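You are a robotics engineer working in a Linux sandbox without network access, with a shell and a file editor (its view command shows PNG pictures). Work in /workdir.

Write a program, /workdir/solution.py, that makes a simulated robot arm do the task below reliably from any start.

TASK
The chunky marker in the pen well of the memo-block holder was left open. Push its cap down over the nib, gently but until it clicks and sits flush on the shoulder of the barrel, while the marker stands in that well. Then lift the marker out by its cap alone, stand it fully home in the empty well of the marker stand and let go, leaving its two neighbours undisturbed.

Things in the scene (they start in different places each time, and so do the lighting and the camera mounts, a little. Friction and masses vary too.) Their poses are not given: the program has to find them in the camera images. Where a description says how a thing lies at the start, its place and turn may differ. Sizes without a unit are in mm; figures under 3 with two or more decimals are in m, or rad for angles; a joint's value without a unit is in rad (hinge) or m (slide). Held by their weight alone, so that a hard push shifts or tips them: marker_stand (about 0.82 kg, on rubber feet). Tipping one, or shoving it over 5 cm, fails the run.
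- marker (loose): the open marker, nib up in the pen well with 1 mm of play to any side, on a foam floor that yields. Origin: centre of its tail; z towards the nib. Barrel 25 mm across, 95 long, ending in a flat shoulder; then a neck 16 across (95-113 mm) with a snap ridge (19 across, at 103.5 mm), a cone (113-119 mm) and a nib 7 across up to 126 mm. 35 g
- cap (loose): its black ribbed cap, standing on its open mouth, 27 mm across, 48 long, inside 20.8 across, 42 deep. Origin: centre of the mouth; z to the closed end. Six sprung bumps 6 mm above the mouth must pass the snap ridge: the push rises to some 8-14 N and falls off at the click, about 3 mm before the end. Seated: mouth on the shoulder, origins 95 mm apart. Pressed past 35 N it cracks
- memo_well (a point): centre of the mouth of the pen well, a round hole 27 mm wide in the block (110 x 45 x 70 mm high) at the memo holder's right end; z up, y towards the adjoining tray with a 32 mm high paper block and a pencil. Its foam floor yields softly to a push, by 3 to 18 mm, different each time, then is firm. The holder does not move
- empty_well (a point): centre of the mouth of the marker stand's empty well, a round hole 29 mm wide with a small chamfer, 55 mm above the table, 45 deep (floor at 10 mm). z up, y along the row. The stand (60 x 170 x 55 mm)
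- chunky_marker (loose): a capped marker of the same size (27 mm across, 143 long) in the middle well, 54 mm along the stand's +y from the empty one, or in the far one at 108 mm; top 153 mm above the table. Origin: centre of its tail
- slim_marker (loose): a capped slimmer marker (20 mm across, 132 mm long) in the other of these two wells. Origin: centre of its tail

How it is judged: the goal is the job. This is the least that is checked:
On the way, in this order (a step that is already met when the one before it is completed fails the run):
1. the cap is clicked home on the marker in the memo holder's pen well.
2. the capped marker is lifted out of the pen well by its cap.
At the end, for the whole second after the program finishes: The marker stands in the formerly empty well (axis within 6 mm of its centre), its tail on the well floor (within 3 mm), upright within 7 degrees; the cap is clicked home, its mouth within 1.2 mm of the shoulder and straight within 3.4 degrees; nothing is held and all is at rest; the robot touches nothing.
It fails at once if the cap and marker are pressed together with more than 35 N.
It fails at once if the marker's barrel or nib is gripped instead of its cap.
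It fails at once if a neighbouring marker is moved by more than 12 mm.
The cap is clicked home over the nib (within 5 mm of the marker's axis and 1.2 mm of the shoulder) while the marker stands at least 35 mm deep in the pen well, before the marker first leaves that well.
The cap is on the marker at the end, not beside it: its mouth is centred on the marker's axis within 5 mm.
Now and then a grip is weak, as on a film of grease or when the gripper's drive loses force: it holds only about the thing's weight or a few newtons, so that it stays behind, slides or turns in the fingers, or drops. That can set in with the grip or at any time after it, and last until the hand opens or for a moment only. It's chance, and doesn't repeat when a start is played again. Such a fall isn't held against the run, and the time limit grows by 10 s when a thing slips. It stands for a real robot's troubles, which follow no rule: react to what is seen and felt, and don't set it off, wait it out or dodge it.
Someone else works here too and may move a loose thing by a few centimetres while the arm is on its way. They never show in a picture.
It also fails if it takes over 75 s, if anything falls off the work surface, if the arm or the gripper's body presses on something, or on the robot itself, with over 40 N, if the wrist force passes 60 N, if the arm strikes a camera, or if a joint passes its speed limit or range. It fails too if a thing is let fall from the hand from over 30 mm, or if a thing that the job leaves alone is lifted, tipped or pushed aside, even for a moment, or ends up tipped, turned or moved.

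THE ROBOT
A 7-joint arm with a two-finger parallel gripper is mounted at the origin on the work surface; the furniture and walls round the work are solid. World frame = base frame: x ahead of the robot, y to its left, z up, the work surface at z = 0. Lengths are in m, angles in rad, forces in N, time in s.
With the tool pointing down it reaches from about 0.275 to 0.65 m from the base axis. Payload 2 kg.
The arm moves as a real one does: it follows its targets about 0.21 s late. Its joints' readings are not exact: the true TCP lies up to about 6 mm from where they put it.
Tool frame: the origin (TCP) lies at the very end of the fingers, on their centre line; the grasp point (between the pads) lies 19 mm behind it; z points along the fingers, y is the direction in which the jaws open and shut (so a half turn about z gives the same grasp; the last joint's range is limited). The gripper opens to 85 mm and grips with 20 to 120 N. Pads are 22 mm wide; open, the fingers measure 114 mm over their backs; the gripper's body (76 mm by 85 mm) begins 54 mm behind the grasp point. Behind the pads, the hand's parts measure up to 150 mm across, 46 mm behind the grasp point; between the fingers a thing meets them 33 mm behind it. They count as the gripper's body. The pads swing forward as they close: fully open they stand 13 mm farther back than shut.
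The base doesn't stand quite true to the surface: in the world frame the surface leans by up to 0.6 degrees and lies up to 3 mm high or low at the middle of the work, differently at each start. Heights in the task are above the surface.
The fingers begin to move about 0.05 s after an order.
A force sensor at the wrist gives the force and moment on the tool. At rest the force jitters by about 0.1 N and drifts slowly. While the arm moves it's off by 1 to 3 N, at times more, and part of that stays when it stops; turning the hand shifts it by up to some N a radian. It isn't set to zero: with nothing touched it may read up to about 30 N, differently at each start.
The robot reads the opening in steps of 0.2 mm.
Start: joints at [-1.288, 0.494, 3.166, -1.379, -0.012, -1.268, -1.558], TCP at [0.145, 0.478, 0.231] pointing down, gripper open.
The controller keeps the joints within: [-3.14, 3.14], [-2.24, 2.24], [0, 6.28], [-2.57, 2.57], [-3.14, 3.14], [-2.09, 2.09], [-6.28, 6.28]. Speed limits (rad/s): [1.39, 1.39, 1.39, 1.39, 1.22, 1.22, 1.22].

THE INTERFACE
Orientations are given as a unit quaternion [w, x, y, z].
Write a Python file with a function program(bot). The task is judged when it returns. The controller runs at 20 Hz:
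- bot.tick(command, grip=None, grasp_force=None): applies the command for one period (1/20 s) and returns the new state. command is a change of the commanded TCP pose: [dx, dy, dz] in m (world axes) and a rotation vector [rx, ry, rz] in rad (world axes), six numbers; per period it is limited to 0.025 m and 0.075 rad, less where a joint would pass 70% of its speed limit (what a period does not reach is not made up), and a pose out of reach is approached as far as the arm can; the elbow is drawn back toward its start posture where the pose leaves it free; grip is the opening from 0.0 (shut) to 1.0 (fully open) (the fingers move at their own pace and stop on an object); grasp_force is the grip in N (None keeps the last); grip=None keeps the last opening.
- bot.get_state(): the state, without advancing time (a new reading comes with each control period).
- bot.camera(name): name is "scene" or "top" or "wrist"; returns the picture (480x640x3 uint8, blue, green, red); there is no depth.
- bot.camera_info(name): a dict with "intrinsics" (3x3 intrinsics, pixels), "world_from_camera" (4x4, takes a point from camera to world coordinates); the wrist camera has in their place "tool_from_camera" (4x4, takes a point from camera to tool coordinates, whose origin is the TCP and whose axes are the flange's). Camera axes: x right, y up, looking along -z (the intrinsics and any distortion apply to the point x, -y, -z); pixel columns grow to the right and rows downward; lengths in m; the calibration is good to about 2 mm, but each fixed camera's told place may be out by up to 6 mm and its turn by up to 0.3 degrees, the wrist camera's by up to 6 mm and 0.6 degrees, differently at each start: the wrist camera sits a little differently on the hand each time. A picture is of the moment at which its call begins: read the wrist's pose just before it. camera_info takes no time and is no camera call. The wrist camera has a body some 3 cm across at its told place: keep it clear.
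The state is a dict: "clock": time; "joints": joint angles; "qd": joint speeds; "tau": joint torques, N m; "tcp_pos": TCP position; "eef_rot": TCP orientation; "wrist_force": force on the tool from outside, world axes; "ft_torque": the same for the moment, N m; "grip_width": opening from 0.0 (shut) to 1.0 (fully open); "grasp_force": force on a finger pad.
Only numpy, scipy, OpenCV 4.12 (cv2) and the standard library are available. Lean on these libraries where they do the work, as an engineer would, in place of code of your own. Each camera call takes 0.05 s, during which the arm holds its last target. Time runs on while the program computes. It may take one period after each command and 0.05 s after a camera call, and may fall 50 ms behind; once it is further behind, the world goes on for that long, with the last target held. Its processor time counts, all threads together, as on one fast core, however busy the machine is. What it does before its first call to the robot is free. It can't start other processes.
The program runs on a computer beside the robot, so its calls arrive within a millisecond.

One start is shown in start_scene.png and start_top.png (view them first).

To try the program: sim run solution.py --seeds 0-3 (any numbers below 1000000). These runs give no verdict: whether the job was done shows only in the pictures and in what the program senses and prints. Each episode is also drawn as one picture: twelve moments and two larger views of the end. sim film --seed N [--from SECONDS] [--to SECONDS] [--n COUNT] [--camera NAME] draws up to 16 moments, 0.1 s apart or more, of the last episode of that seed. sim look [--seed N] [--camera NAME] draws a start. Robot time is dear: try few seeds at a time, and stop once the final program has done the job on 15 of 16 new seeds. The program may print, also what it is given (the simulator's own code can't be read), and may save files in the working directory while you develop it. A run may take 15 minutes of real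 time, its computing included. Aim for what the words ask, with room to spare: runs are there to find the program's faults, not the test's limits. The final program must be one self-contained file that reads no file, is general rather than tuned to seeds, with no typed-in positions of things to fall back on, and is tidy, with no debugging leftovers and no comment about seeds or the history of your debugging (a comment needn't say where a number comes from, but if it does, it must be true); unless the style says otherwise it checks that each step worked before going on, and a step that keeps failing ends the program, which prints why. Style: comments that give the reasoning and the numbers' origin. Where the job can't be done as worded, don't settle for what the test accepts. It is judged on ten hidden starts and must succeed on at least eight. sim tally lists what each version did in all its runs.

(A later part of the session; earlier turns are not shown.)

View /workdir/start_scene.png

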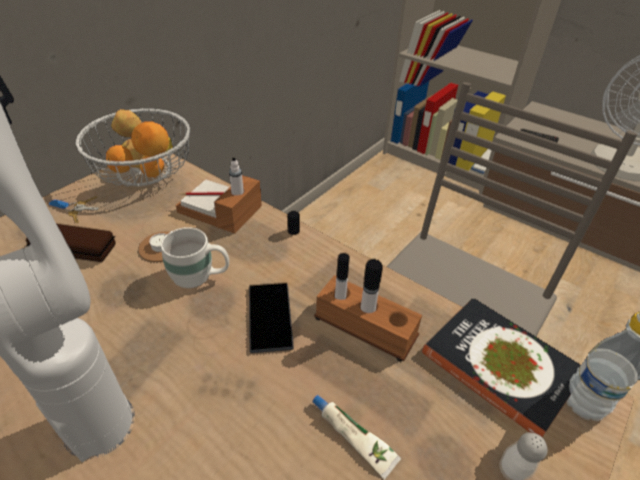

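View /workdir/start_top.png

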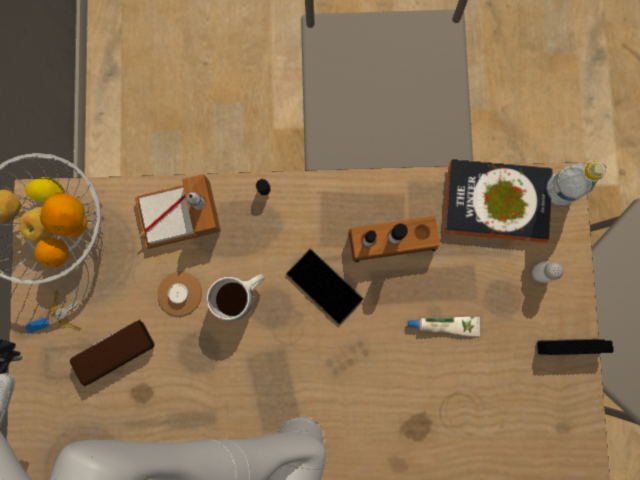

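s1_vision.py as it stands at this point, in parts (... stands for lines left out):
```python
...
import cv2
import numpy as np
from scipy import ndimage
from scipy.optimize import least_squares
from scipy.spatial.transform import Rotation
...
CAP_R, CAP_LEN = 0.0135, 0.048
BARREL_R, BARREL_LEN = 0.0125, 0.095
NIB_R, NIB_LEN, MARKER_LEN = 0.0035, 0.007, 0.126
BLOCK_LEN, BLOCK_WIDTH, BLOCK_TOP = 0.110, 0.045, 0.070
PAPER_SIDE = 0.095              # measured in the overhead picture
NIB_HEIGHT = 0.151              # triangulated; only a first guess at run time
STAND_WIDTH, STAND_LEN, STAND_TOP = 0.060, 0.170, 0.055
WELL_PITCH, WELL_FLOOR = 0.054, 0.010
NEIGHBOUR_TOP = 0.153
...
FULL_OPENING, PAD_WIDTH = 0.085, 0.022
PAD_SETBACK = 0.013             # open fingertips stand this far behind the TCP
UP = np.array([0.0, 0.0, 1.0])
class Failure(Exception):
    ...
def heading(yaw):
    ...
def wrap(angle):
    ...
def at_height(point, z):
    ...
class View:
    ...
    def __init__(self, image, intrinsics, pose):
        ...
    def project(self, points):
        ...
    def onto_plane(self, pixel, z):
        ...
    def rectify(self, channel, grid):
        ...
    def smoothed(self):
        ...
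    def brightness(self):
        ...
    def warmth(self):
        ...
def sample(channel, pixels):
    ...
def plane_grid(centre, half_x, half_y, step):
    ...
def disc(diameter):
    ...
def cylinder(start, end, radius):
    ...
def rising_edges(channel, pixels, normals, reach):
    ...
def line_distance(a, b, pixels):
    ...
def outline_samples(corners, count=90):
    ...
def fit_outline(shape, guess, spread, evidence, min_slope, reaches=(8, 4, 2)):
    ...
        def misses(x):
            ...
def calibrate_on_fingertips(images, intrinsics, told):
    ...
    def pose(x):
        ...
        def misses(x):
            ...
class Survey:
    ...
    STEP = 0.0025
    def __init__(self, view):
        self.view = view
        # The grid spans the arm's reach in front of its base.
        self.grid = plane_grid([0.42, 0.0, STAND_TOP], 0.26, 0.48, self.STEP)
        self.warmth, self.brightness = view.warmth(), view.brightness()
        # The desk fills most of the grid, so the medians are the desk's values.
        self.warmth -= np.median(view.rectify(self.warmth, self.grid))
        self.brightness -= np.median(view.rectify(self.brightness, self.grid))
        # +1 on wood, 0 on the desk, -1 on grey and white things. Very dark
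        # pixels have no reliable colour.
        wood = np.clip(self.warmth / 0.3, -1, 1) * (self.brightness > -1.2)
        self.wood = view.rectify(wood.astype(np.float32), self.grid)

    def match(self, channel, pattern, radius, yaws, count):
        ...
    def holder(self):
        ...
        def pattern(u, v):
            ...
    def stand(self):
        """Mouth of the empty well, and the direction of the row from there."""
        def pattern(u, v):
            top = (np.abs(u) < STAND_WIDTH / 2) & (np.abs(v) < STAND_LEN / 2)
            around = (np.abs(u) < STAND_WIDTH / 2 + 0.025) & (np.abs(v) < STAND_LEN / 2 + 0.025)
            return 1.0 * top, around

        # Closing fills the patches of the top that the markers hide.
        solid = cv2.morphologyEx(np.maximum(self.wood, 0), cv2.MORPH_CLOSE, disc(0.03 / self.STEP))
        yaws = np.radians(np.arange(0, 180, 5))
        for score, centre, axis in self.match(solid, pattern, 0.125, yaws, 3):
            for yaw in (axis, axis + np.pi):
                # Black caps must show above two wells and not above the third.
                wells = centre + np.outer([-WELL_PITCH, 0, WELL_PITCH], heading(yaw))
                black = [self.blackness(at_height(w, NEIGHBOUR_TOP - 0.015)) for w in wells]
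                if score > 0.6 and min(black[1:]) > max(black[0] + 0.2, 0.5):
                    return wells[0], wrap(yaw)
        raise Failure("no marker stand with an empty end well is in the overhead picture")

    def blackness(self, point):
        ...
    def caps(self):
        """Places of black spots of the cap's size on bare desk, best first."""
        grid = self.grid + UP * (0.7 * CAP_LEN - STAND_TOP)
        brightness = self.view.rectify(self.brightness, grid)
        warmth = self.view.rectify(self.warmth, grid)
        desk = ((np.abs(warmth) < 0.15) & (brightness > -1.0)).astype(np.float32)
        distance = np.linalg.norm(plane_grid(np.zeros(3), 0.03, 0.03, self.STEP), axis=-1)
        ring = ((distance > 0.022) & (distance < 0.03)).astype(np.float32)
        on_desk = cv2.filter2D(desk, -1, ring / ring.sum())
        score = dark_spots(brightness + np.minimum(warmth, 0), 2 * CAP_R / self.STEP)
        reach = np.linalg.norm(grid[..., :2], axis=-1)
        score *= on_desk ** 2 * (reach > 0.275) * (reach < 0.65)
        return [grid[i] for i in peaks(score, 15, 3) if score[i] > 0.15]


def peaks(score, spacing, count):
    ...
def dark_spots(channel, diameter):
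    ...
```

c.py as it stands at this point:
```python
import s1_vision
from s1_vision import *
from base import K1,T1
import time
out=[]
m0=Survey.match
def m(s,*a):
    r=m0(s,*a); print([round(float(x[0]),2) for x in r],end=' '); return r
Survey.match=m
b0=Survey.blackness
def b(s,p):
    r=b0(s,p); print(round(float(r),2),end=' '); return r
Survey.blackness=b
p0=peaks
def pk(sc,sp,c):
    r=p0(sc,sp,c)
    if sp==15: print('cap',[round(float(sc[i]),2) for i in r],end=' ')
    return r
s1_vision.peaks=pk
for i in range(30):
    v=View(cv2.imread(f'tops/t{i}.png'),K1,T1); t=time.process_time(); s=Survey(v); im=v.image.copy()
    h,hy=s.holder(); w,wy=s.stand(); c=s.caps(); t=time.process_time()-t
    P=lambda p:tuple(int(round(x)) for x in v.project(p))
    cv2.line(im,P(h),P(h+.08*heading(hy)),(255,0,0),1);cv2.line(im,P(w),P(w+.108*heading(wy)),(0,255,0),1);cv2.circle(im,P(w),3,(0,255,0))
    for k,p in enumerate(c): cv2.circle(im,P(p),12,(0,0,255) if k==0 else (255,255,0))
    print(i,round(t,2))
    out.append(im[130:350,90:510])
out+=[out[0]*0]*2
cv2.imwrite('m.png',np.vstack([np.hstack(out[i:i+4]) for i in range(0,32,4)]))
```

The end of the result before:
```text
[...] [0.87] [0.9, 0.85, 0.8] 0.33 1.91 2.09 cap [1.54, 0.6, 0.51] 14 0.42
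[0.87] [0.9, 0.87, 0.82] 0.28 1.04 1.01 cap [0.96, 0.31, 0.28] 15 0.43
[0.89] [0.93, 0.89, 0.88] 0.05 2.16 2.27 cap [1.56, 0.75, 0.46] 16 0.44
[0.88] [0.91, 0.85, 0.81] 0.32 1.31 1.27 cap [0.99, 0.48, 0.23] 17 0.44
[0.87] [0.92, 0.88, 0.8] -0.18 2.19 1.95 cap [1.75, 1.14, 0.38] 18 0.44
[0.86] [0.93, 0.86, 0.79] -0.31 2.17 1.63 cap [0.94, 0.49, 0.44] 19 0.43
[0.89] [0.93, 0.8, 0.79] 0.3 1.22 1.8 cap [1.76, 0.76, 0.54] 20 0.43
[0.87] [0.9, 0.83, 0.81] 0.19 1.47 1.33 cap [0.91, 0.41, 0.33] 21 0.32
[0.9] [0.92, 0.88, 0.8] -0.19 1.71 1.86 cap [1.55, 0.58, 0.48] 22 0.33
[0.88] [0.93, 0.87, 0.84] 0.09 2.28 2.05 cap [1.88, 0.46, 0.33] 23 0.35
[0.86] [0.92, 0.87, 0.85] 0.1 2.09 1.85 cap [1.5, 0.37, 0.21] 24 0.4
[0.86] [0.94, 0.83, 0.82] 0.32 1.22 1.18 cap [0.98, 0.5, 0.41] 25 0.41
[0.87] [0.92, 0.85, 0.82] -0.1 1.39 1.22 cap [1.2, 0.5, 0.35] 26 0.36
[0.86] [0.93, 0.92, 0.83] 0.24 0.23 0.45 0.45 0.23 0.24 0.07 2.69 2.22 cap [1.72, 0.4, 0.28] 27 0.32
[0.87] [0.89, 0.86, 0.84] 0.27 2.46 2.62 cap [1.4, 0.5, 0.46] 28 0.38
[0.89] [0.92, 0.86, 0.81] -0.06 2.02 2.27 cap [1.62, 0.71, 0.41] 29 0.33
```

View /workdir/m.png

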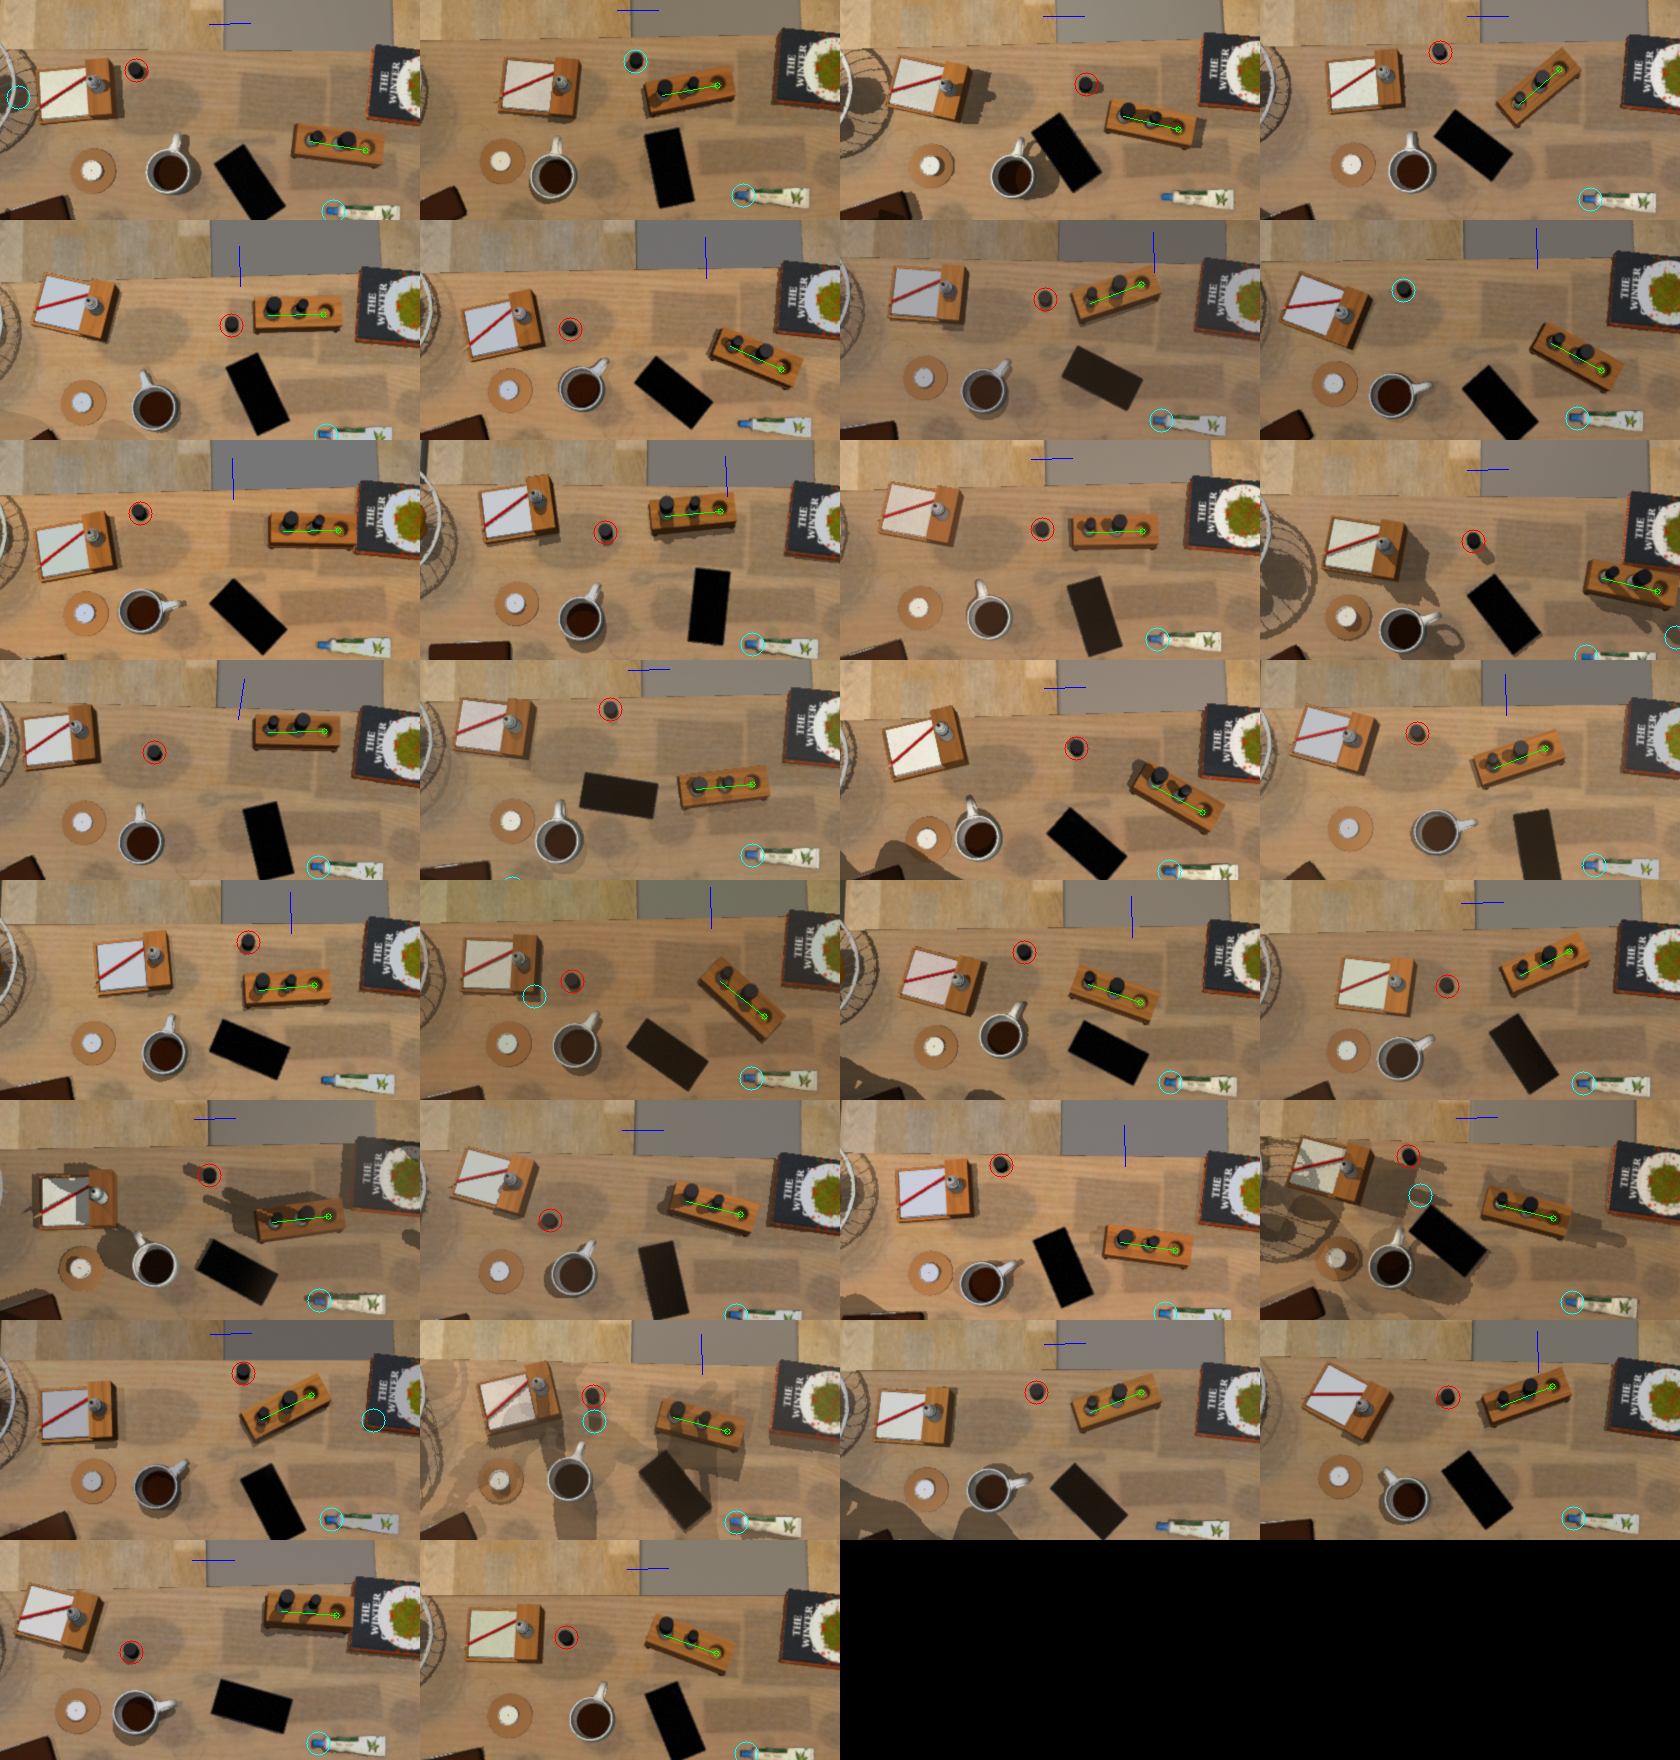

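```bash
cd /workdir; python3 - <<'E'
s=open('s1_vision.py').read()
a=s.index('        # +1 on wood, 0');b=s.index('            for yaw in (axis, axis')
s=s[:a]+'''        # Memberships from 0 to 1. Very dark pixels have no reliable colour.
        tint = view.rectify(self.warmth * (self.brightness > -1.2), self.grid) / 0.3
        self.wood, self.pale = np.clip(tint, 0, 1), np.clip(-tint, 0, 1)

    def match(self, parts, radius, yaws, count):
        """The best few (score, place, yaw) of a pattern of several parts.

        parts(u, v), with v along the yaw, lists (membership, region) pairs. The
        score is the product of their means, so that every part has to fit.
        """
        offsets = plane_grid(np.zeros(3), radius, radius, self.STEP)
        scores = [np.prod([cv2.filter2D(membership, -1, np.float32(region / region.sum()))
                           for membership, region in parts(offsets @ heading(yaw - np.pi / 2),
                                                           offsets @ heading(yaw))], axis=0)
                  for yaw in yaws]
        best, which = np.max(scores, axis=0), np.argmax(scores, axis=0)
        return [(best[i], self.grid[i], yaws[which[i]]) for i in peaks(best, 21, count)]

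    def holder(self):
        """Mouth of the pen well, and the direction of the paper tray."""
        def parts(u, v):
            block = (np.abs(u) < BLOCK_LEN / 2) & (np.abs(v) < BLOCK_WIDTH / 2)
            paper = ((np.abs(u) < PAPER_SIDE / 2)
                     & (np.abs(v - (BLOCK_WIDTH + PAPER_SIDE) / 2) < PAPER_SIDE / 2))
            around = (np.abs(u) < BLOCK_LEN / 2 + 0.015) & (v > -0.04) & (v < 0.02)
            return [(self.wood, block & (np.hypot(u, v) > 0.02)), (self.pale, paper),
                    (1 - self.wood, around & ~block)]

        score, place, yaw = self.match(parts, 0.13, np.radians(np.arange(0, 360, 9)), 1)[0]
        if score < 0.25:
            raise Failure("the memo holder is not in the overhead picture")
        return at_height(place, BLOCK_TOP), yaw

    def stand(self):
        """Mouth of the empty well, and the direction of the row from there."""
        # Closing fills the patches of the top that the markers hide.
        solid = cv2.morphologyEx(self.wood, cv2.MORPH_CLOSE, disc(0.03 / self.STEP))

        def parts(u, v):
            top = (np.abs(u) < STAND_WIDTH / 2) & (np.abs(v) < STAND_LEN / 2)
            around = (np.abs(u) < STAND_WIDTH / 2 + 0.02) & (np.abs(v) < STAND_LEN / 2 + 0.02)
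            return [(solid, top), (1 - self.wood, around & ~top)]

        for score, centre, axis in self.match(parts, 0.12, np.radians(np.arange(0, 180, 5)), 5):
'''+s[b:]
s=s.replace("if score > 0.6 and min(black[1:]) > max(black[0] + 0.2, 0.5):","if score > 0.4 and min(black[1:]) > max(black[0] + 0.3, 0.6):")
s=s.replace("""        reach = np.linalg.norm(grid[..., :2], axis=-1)
        score *= on_desk""","""        reach = np.linalg.norm(grid[..., :2], axis=-1)
        score = np.pad(score[10:-10, 10:-10], 10)   # a thing cut by the border has no size
        score *= on_desk""")
open('s1_vision.py','w').write(s)
E
python3 c.py
```

View /workdir/m.png

```text
[0.55] [0.79, 0.79, 0.79, 0.79, 0.68] -0.13 2.13 1.91 cap [1.6, 0.42, 0.27] 0 0.78
[0.62] [0.78, 0.7, 0.64, 0.6, 0.49] 0.12 2.26 2.22 cap [1.87, 0.48, 0.21] 1 0.93
[0.61] [0.83, 0.65, 0.65, 0.6, 0.57] -0.04 1.99 2.09 cap [1.54, 0.39, 0.31] 2 0.91
[0.61] [0.82, 0.67, 0.67, 0.61, 0.6] 0.14 2.06 1.45 cap [1.33, 0.38, 0.19] 3 0.86
[0.56] [0.73, 0.69, 0.64, 0.62, 0.51] 0.11 2.2 2.55 cap [1.49, 0.3, 0.22] 4 0.96
[0.54] [0.73, 0.62, 0.6, 0.58, 0.55] 0.25 2.37 1.84 cap [1.36, 0.29, 0.21] 5 1.03
[0.59] [0.79, 0.61, 0.6, 0.6, 0.57] 0.11 1.13 1.09 cap [1.02, 0.37, 0.17] 6 0.89
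[0.56] [0.77, 0.65, 0.63, 0.63, 0.53] 0.34 2.54 1.94 cap [1.39, 0.34, 0.21] 7 0.92
[0.53] [0.7, 0.63, 0.61, 0.54, 0.52] -0.01 2.13 2.59 cap [1.57, 0.32, 0.22] 8 0.84
[0.57] [0.81, 0.81, 0.71, 0.61, 0.6] 1.03 1.84 -0.94 -0.94 1.84 1.03 cap [1.32, 0.47, 0.25] 9 0.85
[0.63] [0.84, 0.68, 0.61, 0.6, 0.59] 0.14 1.53 1.39 cap [1.12, 0.27, 0.24] 10 0.82
[0.64] [0.69, 0.69, 0.69, 0.65, 0.62] 0.79 1.79 -0.51 -0.51 1.79 0.79 cap [1.88, 0.37, 0.36] 11 0.78
[0.56] [0.78, 0.67, 0.66, 0.61, 0.6] 0.24 2.62 2.24 cap [1.35, 0.3, 0.21] 12 0.78
[0.57] [0.82, 0.81, 0.81, 0.62, 0.6] 0.1 1.19 1.12 cap [1.1, 0.34, 0.14] 13 0.79
[0.53] [0.79, 0.65, 0.65, 0.64, 0.61] 0.32 1.84 2.14 cap [1.54, 0.6, 0.25] 14 0.77
[0.52] [0.81, 0.81, 0.71, 0.61, 0.59] 1.04 1.68 -0.55 -0.55 1.68 1.04 cap [0.96, 0.31, 0.18] 15 0.77
[0.59] [0.8, 0.64, 0.64, 0.6, 0.6] 0.05 2.16 2.27 cap [1.56, 0.35, 0.21] 16 0.77
[0.63] [0.78, 0.7, 0.7, 0.68, 0.62] 0.3 1.31 1.27 cap [0.99, 0.48, 0.23] 17 0.75
[0.63] [0.78, 0.68, 0.68, 0.63, 0.63] -0.18 2.19 1.95 cap [1.75, 0.38, 0.23] 18 0.83
[0.66] [0.8, 0.61, 0.61, 0.57, 0.55] -0.09 2.06 1.67 cap [0.94, 0.44, 0.21] 19 0.8
[0.64] [0.85, 0.64, 0.61, 0.51, 0.48] 0.3 1.22 1.8 cap [1.76, 0.54, 0.51] 20 0.77
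[0.59] [0.83, 0.63, 0.61, 0.54, 0.53] 0.19 1.47 1.33 cap [0.91, 0.4, 0.26] 21 0.88
[0.55] [0.75, 0.61, 0.59, 0.59, 0.57] -0.19 1.71 1.86 cap [1.55, 0.48, 0.2] 22 0.89
[0.59] [0.81, 0.72, 0.66, 0.59, 0.5] 0.09 2.28 2.05 cap [1.88, 0.46, 0.33] 23 0.75
[0.55] [0.8, 0.8, 0.77, 0.7, 0.65] 1.03 1.82 -1.07 -1.07 1.82 1.03 cap [1.5, 0.37, 0.21] 24 0.89
[0.61] [0.84, 0.7, 0.61, 0.58, 0.53] 0.32 1.22 1.18 cap [0.98, 0.5, 0.41] 25 0.99
[0.6] [0.8, 0.65, 0.61, 0.56, 0.49] -0.12 1.34 1.24 cap [1.2, 0.33, 0.2] 26 0.98
[0.66] [0.78, 0.63, 0.61, 0.61, 0.61] 0.18 2.67 2.18 cap [1.72, 0.4, 0.23] 27 0.87
[0.58] [0.77, 0.67, 0.66, 0.56, 0.48] 0.28 2.52 2.64 cap [1.4, 0.5, 0.25] 28 0.89
[0.6] [0.8, 0.65, 0.61, 0.61, 0.61] -0.06 2.02 2.27 cap [1.62, 0.41, 0.41] 29 0.76
```

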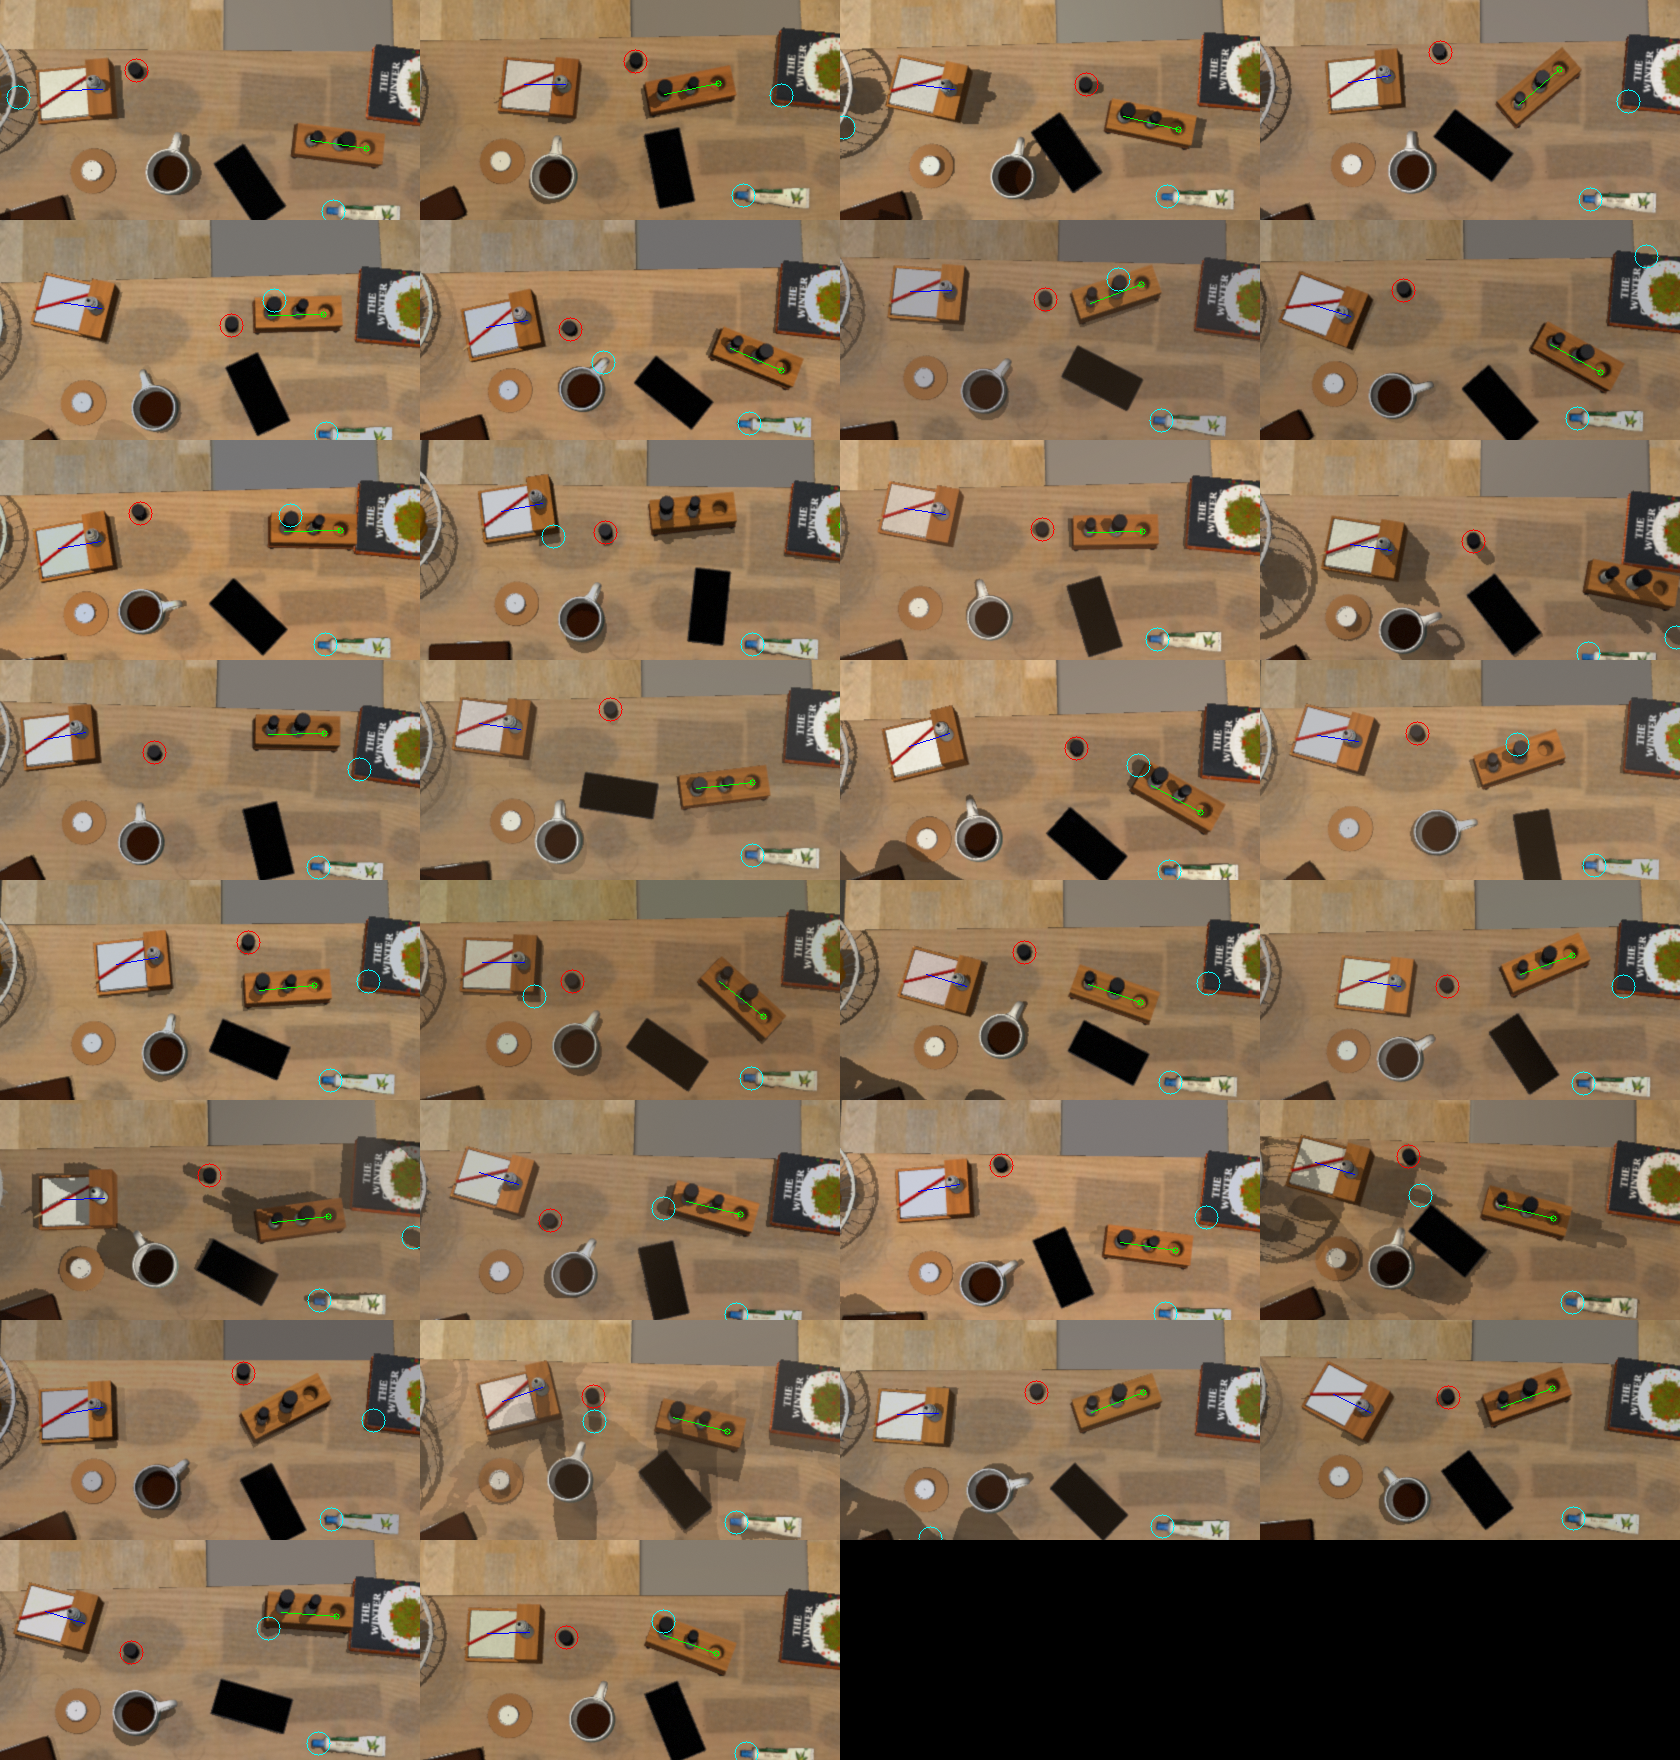

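```bash
cd /workdir; python3 - <<'E'
s=open('s1_vision.py').read()
s=s.replace("return [(solid, top), (1 - self.wood, around & ~top)]","return [(solid, top), (1 - self.wood - self.pale, around & ~top)]")
s=s.replace("np.float32(region / region.sum()))","np.float32(region / region.sum()),\n                                        borderType=cv2.BORDER_CONSTANT)")
s=s.replace("if score > 0.4 and min(black[1:]) > max(black[0] + 0.3, 0.6):","if score > 0.35 and black[0] < 0.7 and min(black[1:]) > max(black[0] + 0.3, 0.6):")
open('s1_vision.py','w').write(s)
E
sed -i 's/print(i,round(t,2))/print(i,round(t,2),w.round(2),round(wy,1))/' c.py; python3 c.py
```

```text
[0.55] [0.77, 0.53, 0.41, 0.37, 0.35] -0.09 2.3 1.92 cap [1.6, 0.42, 0.27] 0 1.02 [ 0.31 -0.31  0.06] 1.4
[0.62] [0.76, 0.51, 0.49, 0.34, 0.33] 0.17 2.26 2.34 cap [1.87, 0.48, 0.21] 1 0.98 [ 0.43 -0.18  0.06] 1.7
[0.61] [0.78, 0.51, 0.47, 0.42, 0.36] -0.16 2.02 2.21 cap [1.54, 0.39, 0.31] 2 0.77 [ 0.35 -0.26  0.06] 1.4
[0.61] [0.77, 0.48, 0.36, 0.34, 0.33] 0.14 2.06 1.45 cap [1.33, 0.38, 0.19] 3 0.77 [ 0.46 -0.19  0.06] 2.3
[0.56] [0.72, 0.47, 0.36, 0.33, 0.33] 0.11 2.2 2.55 cap [1.49, 0.3, 0.22] 4 0.97 [ 0.42 -0.23  0.06] 1.6
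[0.54] [0.72, 0.44, 0.39, 0.35, 0.35] 0.42 2.42 1.83 cap [1.36, 0.29, 0.21] 5 1.0 [ 0.31 -0.3   0.06] 1.1
[0.59] [0.74, 0.47, 0.43, 0.35, 0.34] 0.27 1.13 1.09 cap [1.02, 0.37, 0.17] 6 1.01 [ 0.47 -0.19  0.06] 1.8
[0.56] [0.75, 0.5, 0.42, 0.38, 0.38] 0.34 2.54 1.94 cap [1.39, 0.34, 0.21] 7 0.99 [ 0.3  -0.26  0.06] 1.0
[0.53] [0.57, 0.43, 0.35, 0.34, 0.34] 0.2 2.23 2.55 cap [1.57, 0.32, 0.22] 8 1.02 [ 0.42 -0.26  0.06] 1.6
[0.57] [0.66, 0.45, 0.45, 0.35, 0.35] 0.15 2.33 2.67 cap [1.32, 0.47, 0.25] 9 1.05 [ 0.46 -0.19  0.06] 1.7
[0.63] [0.8, 0.47, 0.36, 0.35, 0.32] 0.14 1.53 1.39 cap [1.12, 0.27, 0.24] 10 1.15 [ 0.42 -0.19  0.06] 1.6
[0.64] [0.64, 0.51, 0.34, 0.34, 0.33] -0.07 2.64 2.27 cap [1.88, 0.37, 0.36] 11 1.15 [ 0.3  -0.37  0.06] 1.3
[0.56] [0.7, 0.5, 0.38, 0.35, 0.35] 0.24 2.62 2.24 cap [1.35, 0.3, 0.21] 12 1.17 [ 0.46 -0.23  0.06] 1.6
[0.57] [0.79, 0.49, 0.43, 0.38, 0.33] 0.19 1.19 1.18 cap [1.1, 0.34, 0.14] 13 1.15 [ 0.36 -0.24  0.06] 1.7
[0.53] [0.74, 0.48, 0.38, 0.26, 0.25] 0.33 1.91 2.09 cap [1.54, 0.6, 0.25] 14 1.15 [ 0.3  -0.3   0.06] 1.0
[0.52] [0.7, 0.45, 0.35, 0.34, 0.34] 0.28 1.04 1.01 cap [0.96, 0.31, 0.18] 15 1.12 [ 0.43 -0.16  0.06] 1.9
[0.59] [0.79, 0.48, 0.44, 0.36, 0.36] 0.05 2.16 2.27 cap [1.56, 0.35, 0.21] 16 1.11 [ 0.39 -0.21  0.06] 1.7
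[0.63] [0.75, 0.46, 0.34, 0.33, 0.3] 0.32 1.31 1.27 cap [0.99, 0.48, 0.23] 17 1.13 [ 0.33 -0.27  0.06] 0.9
[0.63] [0.76, 0.51, 0.39, 0.35, 0.34] -0.18 2.19 1.95 cap [1.75, 0.38, 0.23] 18 1.12 [ 0.36 -0.19  0.06] 1.2
[0.66] [0.75, 0.49, 0.36, 0.33, 0.33] -0.09 2.06 1.67 cap [0.94, 0.44, 0.21] 19 1.15 [ 0.45 -0.21  0.06] 1.9
[0.64] [0.79, 0.51, 0.42, 0.4, 0.37] 0.31 1.24 1.8 cap [1.76, 0.54, 0.51] 20 1.12 [ 0.37 -0.24  0.06] 1.7
[0.59] [0.8, 0.48, 0.34, 0.28, 0.27] 0.19 1.47 1.33 cap [0.91, 0.4, 0.26] 21 1.11 [ 0.38 -0.22  0.06] 1.3
[0.55] [0.74, 0.44, 0.37, 0.35, 0.32] -0.19 1.71 1.86 cap [1.55, 0.48, 0.2] 22 1.12 [ 0.31 -0.25  0.06] 1.4
[0.59] [0.77, 0.53, 0.52, 0.41, 0.34] 0.09 2.28 2.05 cap [1.88, 0.46, 0.33] 23 1.11 [ 0.37 -0.17  0.06] 1.3
[0.55] [0.76, 0.5, 0.47, 0.39, 0.38] 0.08 1.8 1.86 cap [1.5, 0.37, 0.21] 24 1.11 [ 0.46 -0.21  0.06] 2.0
[0.61] [0.81, 0.45, 0.42, 0.36, 0.32] 0.32 1.22 1.18 cap [0.98, 0.5, 0.41] 25 1.13 [ 0.38 -0.2   0.06] 1.3
[0.6] [0.75, 0.51, 0.38, 0.33, 0.32] 0.02 1.39 1.26 cap [1.2, 0.33, 0.2] 26 1.02 [ 0.45 -0.19  0.06] 1.8
[0.66] [0.74, 0.51, 0.49, 0.38, 0.33] 0.19 2.67 2.13 cap [1.72, 0.4, 0.23] 27 1.02 [ 0.46 -0.17  0.06] 1.8
[0.58] [0.55, 0.53, 0.41, 0.38, 0.34] 0.36 2.42 2.65 cap [1.4, 0.5, 0.25] 28 0.81 [ 0.45 -0.25  0.06] 1.5
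[0.6] [0.78, 0.51, 0.34, 0.34, 0.34] -0.06 2.02 2.27 cap [1.62, 0.41, 0.41] 29 0.91 [ 0.38 -0.18  0.06] 1.2
```

```bash
cd /workdir; cat > s2_arm.py <<'E'


# --------------------------------------------------------------------------
# The arm
# --------------------------------------------------------------------------

PERIOD = 0.05


class Dropped(Exception):
    """The fingers have closed on nothing: what they held is gone."""


class Blocked(Exception):
    """A move through what should be free space has met something."""


def pointing_down(yaw):
    """Tool pointing down with its x axis along the yaw; the camera is on the -x side."""
    return Rotation.from_euler("z", yaw) * Rotation.from_euler("x", np.pi)


class Arm:
    """Moves the TCP and keeps track of the pose last commanded."""

    def __init__(self, bot):
        self.bot = bot
        self.state = bot.get_state()
        self.target, self.target_turn = self.position, self.turn
        self.holding = False
        info = bot.camera_info("wrist")
        self.intrinsics, self.mount = info["intrinsics"], info["tool_from_camera"]

    @property
    def position(self):
        return np.array(self.state["tcp_pos"])

    @property
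    def turn(self):
        return Rotation.from_quat(self.state["eef_rot"], scalar_first=True)

    @property
    def yaw(self):
        x = self.target_turn.apply([1, 0, 0])
        return np.arctan2(x[1], x[0])

    @property
    def force(self):
        return np.array(self.state["wrist_force"])

    @property
    def opening(self):
        return self.state["grip_width"] * FULL_OPENING

    def step(self, shift=np.zeros(3), turn=np.zeros(3), **grip):
        self.state = self.bot.tick(np.r_[shift, turn], **grip)
        self.target = self.target + shift
        self.target_turn = Rotation.from_rotvec(turn) * self.target_turn
        if self.holding and self.opening < 1.5 * CAP_R:
            self.holding = False
            raise Dropped

    def glide(self, position, turn=None, speed=0.25, guard=12.0):
        """Run the target smoothly along a line, without waiting for the arm."""
        shift = position - self.target
        spin = np.zeros(3) if turn is None else (turn * self.target_turn.inv()).as_rotvec()
        # The controller cuts a step that asks over 0.85 rad/s of a wrist joint
        # or 0.97 of the base. The last joint also has to undo the base's swing.
        swing = wrap(np.arctan2(position[1], position[0])
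                     - np.arctan2(self.target[1], self.target[0]))
        cruise = max(np.linalg.norm(shift) / speed, abs(swing) / 0.7,
                     np.linalg.norm(spin - swing * UP) / 0.7)
        ramp = np.hanning(9 if cruise > 0.15 else 5)
        shares = np.convolve(np.ones(int(cruise / PERIOD) + 1), ramp[1:-1])
        before = self.force
        for share in shares / shares.sum():
            self.step(shift * share, spin * share)
            if np.linalg.norm(self.force - before) > guard:
                self.back_off(shift)
                raise Blocked

    def back_off(self, direction):
        """Take back the target's lead over the arm, and 5 mm more."""
        retreat = self.position - self.target - 0.005 * direction / np.linalg.norm(direction)
        for _ in range(3):
            self.step(retreat / 3)
        self.settle()

    def settle(self):
        """Wait until the arm, which lags its target, has all but stopped."""
        for count in range(30):
            position, turn = self.position, self.turn
            self.step()
            if (count >= 2 and np.linalg.norm(self.position - position) < 0.00012
                    and (self.turn * turn.inv()).magnitude() < 0.0008):
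                return

    def move(self, position, turn=None, **limits):
        """Go to a pose and stop there, making up for any step the controller cut."""
        turn = self.target_turn if turn is None else turn
        for _ in range(3):
            self.glide(position, turn, **limits)
            self.settle()
            if (np.linalg.norm(self.position - position) < 0.0007
                    and (self.turn * turn.inv()).magnitude() < 0.004):
                return
            self.target, self.target_turn = self.position, self.turn
        raise Failure(f"the arm cannot reach {np.round(position, 3)}")

    def set_fingers(self, opening, force=None):
        """Order an opening and wait until the fingers stand still."""
        self.holding = False
        self.step(grip=opening / FULL_OPENING, grasp_force=force)
        widths = []
        while len(widths) < 40 and (len(widths) < 4 or np.ptp(widths[-3:]) > 0.0003):
            self.step()
            widths.append(self.opening)

    def resting_force(self):
        """The sensor's present offset, averaged over 0.2 s."""
        readings = []
        for _ in range(4):
            self.step()
            readings.append(self.force)
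        return np.mean(readings, axis=0)

    def look(self):
        """A wrist picture as a view in the world frame."""
        self.state = self.bot.get_state()
        tool = np.eye(4)
        tool[:3, :3], tool[:3, 3] = self.turn.as_matrix(), self.position
        return View(self.bot.camera("wrist"), self.intrinsics, tool @ self.mount)

    def clear_of_hand(self):
        """A test for the pixels of the wrist picture that the hand does not hide."""
        gap = self.opening / 2 - 0.002
        view = View(None, self.intrinsics, self.mount)
        # The pads' near edge, and the palm's near edge as read from a picture.
        a, b, edge, palm = view.project([[-0.011, -gap, 0], [-0.011, gap, 0],
                                         [-0.013, 0, 0], [-0.003, 0, -0.052]])
        left, right = sorted([a[0], b[0]])

        def usable(pixels):
            u, v = pixels[..., 0], pixels[..., 1]
            between = (u > left) & (u < right) & (v < palm[1])
            return (u > 3) & (u < 636) & (v > 3) & (between | (v < edge[1]))

        return usable

    def under_camera(self, point, yaw, z):
        """The TCP position at height z that puts the camera straight above a point."""
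        return at_height(point - pointing_down(yaw).apply(self.mount[:3, 3]), z)

    def fixed_view(self, name):
        info = self.bot.camera_info(name)
        return View(self.bot.camera(name), info["intrinsics"], info["world_from_camera"])
E
cat > s3_job.py <<'E'


def find_dark_spot(view, usable, centre, radius, diameter):
    step = diameter / 14
    grid = plane_grid(centre, radius + diameter, radius + diameter, step)
    score = dark_spots(view.rectify(view.brightness(), grid), 14)
    score *= usable(view.project(grid)) * (np.linalg.norm(grid - centre, axis=-1) < radius)
    return [(score[i], grid[i]) for i in peaks(score, 9, 3)]

def nib_shape(p): return cylinder(p - UP * NIB_LEN, p, NIB_R)
def cap_shape(p): return cylinder(p, p + UP * CAP_LEN, CAP_R)
def stand_shape(p):
    c = p[:3] + WELL_PITCH * heading(p[3])
    return np.array([c + a * STAND_LEN / 2 * heading(p[3]) + b * STAND_WIDTH / 2 * heading(p[3] + np.pi / 2) - h * UP
                     for a in (-1, 1) for b in (-1, 1) for h in (0, STAND_TOP - 0.003)])

def program(bot):
    np.set_printoptions(precision=4, suppress=True, linewidth=170)
    arm = Arm(bot)
    first = arm.look()
    sv = Survey(arm.fixed_view("top"))
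    well, _ = sv.holder(); sw, syaw = sv.stand(); cap = sv.caps()[0]
    yaw = np.pi/2
    nib = at_height(well, NIB_HEIGHT)
    arm.move(arm.under_camera(nib, yaw, 0.2), pointing_down(yaw))
    second = arm.look()
    arm.mount = calibrate_on_fingertips([first.image, second.image], arm.intrinsics, arm.mount)
    print('mount', arm.mount[:3, 3])
    v1 = arm.look(); us = arm.clear_of_hand()
    c = find_dark_spot(v1, us, nib, 0.02, 2 * NIB_R); print(nib, c)
    nib = c[0][1]
    arm.move(at_height(nib, 0.185))
    v2 = arm.look()
    c = find_dark_spot(v2, us, nib, 0.008, 2 * NIB_R); print(c)
    ev = [(v, v.brightness(), us) for v in (v1, v2)]
    nib, sup = fit_outline(nib_shape, nib, [.003, .003, .008], ev, 0.05, (4, 3, 2)); print('nib', nib, sup)
    arm.move(arm.target, pointing_down(yaw - 1.6)); v3 = arm.look()
    print('check', fit_outline(nib_shape, nib, [.003, .003, .0001], [(v3, v3.brightness(), us)], 0.05, (4, 3, 2)))
    arm.move(at_height(nib, 0.2), pointing_down(yaw))
    arm.step(grip=0.7)
    arm.move(at_height(cap, 0.19))
    v1 = arm.look(); us = arm.clear_of_hand()
    c = find_dark_spot(v1, us, cap, 0.06, 2 * CAP_R); print(cap, c)
    cap = at_height(c[0][1], nib[2] - NIB_HEIGHT)
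    e1 = (v1, v1.brightness(), us)
    cap, sup = fit_outline(cap_shape, cap, [.005, .005, .002], [e1], 0.08); print('cap', cap, sup)
    arm.move(at_height(cap, 0.07))
    v2 = arm.look(); e2 = (v2, v2.brightness(), us)
    print('cap2', fit_outline(cap_shape, cap, [.005, .005, .005], [e2], 0.08))
    cap, sup = fit_outline(cap_shape, cap, [.005, .005, .005], [e1, e2], 0.08); print('cap', cap, sup)
    D = 0.020
    arm.move(cap + UP * D, speed=0.1)
    v2 = arm.look(); e2 = (v2, v2.brightness(), us)
    print('cap3', fit_outline(cap_shape, cap, [.005, .005, .001], [e2], 0.08))
    arm.set_fingers(0, 50); print('grip', arm.opening, arm.state['grasp_force'], arm.state['clock']); arm.holding = True
    arm.look()
    arm.move(at_height(cap, nib[2] + D + 0.025)); arm.look()
    arm.move(at_height(nib, nib[2] + D + 0.01)); arm.look()
    seat = nib[2] - (MARKER_LEN - BARREL_LEN) + D
    f0 = arm.resting_force()
    print('push', arm.state['clock'], seat)
    for k in range(300):
        f = arm.force - f0
        v = 0.025 if arm.target[2] > seat + 0.012 and f[2] < 2 else np.clip((23 - f[2]) * 0.0004, -0.004, 0.007)
        arm.step(-UP * v * PERIOD)
        if f[2] > 20 or arm.position[2] < seat - 0.022: break
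    arm.look()
    arm.glide(at_height(arm.target, seat + 0.002), speed=0.03, guard=40); arm.settle(); arm.look()
    arm.move(at_height(arm.target, 0.30)); arm.look()
    arm.move(arm.under_camera(sw, syaw, 0.30), pointing_down(syaw))
    v1 = arm.look(); us = arm.clear_of_hand()
    top = lambda px: us(px) & (px[..., 1] < 205)
    p, sup = fit_outline(stand_shape, np.r_[sw, syaw], [.01, .01, .003, .1], [(v1, -v1.warmth(), top)], 0.03, (16, 8, 4, 2)); print('stand', sw, syaw, p, sup)
    arm.move(at_height(p, 0.30), pointing_down(p[3]))
    arm.move(at_height(p, STAND_TOP + 0.095 + D + 0.015)); v1 = arm.look()
    p, sup = fit_outline(stand_shape, p, [.003, .003, .003, .03], [(v1, -v1.warmth(), top)], 0.03, (4, 2)); print('stand', p, sup)
    arm.move(at_height(p, arm.target[2]))
    f0 = arm.resting_force()
    print('insert', arm.state['clock'])
    for k in range(200):
        f = arm.force - f0
        arm.step(-UP * PERIOD * 0.015)
        if k % 25 == 24: arm.look()
        if f[2] > 4: break
    print('down', arm.position, f); arm.look()
    if arm.position[2] < 0.14:
        arm.set_fingers(0.06); arm.look(); arm.move(at_height(arm.target, 0.2)); arm.look()
    arm.fixed_view('scene')
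E
cat > rec.py <<'E'

_program = program
def program(bot):
    import pickle, time, traceback
    class B:
        log=[]; shots=[]
        def tick(s,c,grip=None,grasp_force=None):
            st=bot.tick(c,grip,grasp_force); s.log.append((np.array(c),grip,st)); return st
        def get_state(s): return bot.get_state()
        def camera_info(s,n): return bot.camera_info(n)
        def camera(s,n):
            st=bot.get_state(); im=bot.camera(n); s.shots.append((n,st,im)); return im
    b=B(); b.log=[]; b.shots=[]
    info={n:bot.camera_info(n) for n in('top','scene','wrist')}
    try: _program(b)
    except Exception: print(traceback.format_exc())
    name='d/r%06d.pkl'%(int(abs(info['top']['world_from_camera'][0,3])*1e8)%1000000)
    print('saved',name); pickle.dump((b.log,b.shots,info),open(name,'wb'))
E
cat > mk.sh <<'E'
cat s1_vision.py s2_arm.py s3_job.py > solution.py; cat solution.py rec.py > dev.py
E
cat > show.py <<'E'
import pickle,sys,cv2,numpy as np
log,S,info=pickle.load(open(sys.argv[1],'rb'))
a=[]
for i,(n,st,im) in enumerate(S):
    x=im[100:380,170:470].copy() if n=='wrist' else cv2.resize(im,(300,280))
    cv2.putText(x,f"{i} t{st['clock']:.1f} z{st['tcp_pos'][2]*1e3:.0f}",(3,14),0,.5,(255,0,0),2); a.append(x)
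a+=[a[0]*0]*(-len(a)%6)
cv2.imwrite('m.png',np.vstack([np.hstack(a[i:i+6]) for i in range(0,len(a),6)]))
E
cat > tr.py <<'E'
import pickle,sys,numpy as np
log,S,info=pickle.load(open(sys.argv[1],'rb')); t0,t1=map(float,sys.argv[2:4]); n=int(sys.argv[4]) if len(sys.argv)>4 else 1
np.set_printoptions(precision=2,suppress=True,linewidth=170,floatmode='fixed')
L=[l for l in log if t0<=l[2]['clock']<=t1]; f0=L[0][2]['wrist_force'];m0=L[0][2]['ft_torque']; c=L[0][2]['tcp_pos']*1e3-L[0][0][:3]*1e3
for k,(cmd,g,s) in enumerate(L):
    c=c+cmd[:3]*1e3
    if k%n==0: print(f"{s['clock']:.2f}",s['tcp_pos']*1e3,c-s['tcp_pos']*1e3,s['wrist_force']-f0,s['ft_torque']-m0,f"{s['grip_width']*85:.1f} {s['grasp_force']:.1f}")
E
sh mk.sh; sim run dev.py --seeds 2
```

```text
seed 2: ran (36.66 s, 0.56 s of it while the program computed)
  peaks (forces smoothed over 0.04 s; joint_speed as a share of its limit): {'wrist_N': 19.88, 'joint_speed': 0.59}; upsets: ['cap was moved 19 mm at 11.7 s']
  printed:
    mount [-0.0519  0.0053 -0.1541]
    [0.45   0.1825 0.151 ] [(np.float32(0.91692746), array([0.4435, 0.191 , 0.151 ])), (np.float32(0.14240053), array([0.45 , 0.181, 0.151])), (np.float32(0.11091003), array([0.454, 0.189, 0.151]))]
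    [(np.float32(1.0413954), array([0.4435, 0.1905, 0.151 ])), (np.float32(0.0), array([0.4585, 0.1905, 0.151 ])), (np.float32(0.0), array([0.4585, 0.191 , 0.151 ]))]
    nib [0.4428 0.1928 0.1419] 0.35555555555555557
    check (array([0.4448, 0.1921, 0.1419]), np.float64(0.3333333333333333))
    [ 0.4575 -0.0775  0.0336] [(np.float32(0.876594), array([ 0.4708, -0.0874,  0.0336])), (np.float32(0.058438256), array([ 0.4091, -0.043 ,  0.0336])), (np.float32(0.03592489), array([ 0.5074, -0.0449,  0.0336]))]
    cap [ 0.4726 -0.0814 -0.0222] 0.9666666666666667
    cap2 (array([ 0.4721, -0.0822, -0.0121]), np.float64(0.8555555555555555))
    cap [ 0.4722 -0.0823 -0.012 ] 0.8888888888888888
    cap3 (array([ 0.4725, -0.0832, -0.0061]), np.float64(0.7692307692307693))
    grip 0.026254449648711944 49.11079928744584 15.5583
    push 19.4083 0.13089779306756158
    stand [ 0.3631 -0.2557  0.055 ] 1.3962634015954638 [ 0.3614 -0.2561  0.0558  1.3385] 1.0
    stand [ 0.3613 -0.2585  0.0528  1.3378] 0.9375
    insert 33.0583
    down [ 0.3616 -0.2584  0.1562] [0.0162 0.7568 4.0525]
    saved d/r118459.pkl
seed 2 drawn, picture: /workdir/pics/film_3_2.png
1 run
```

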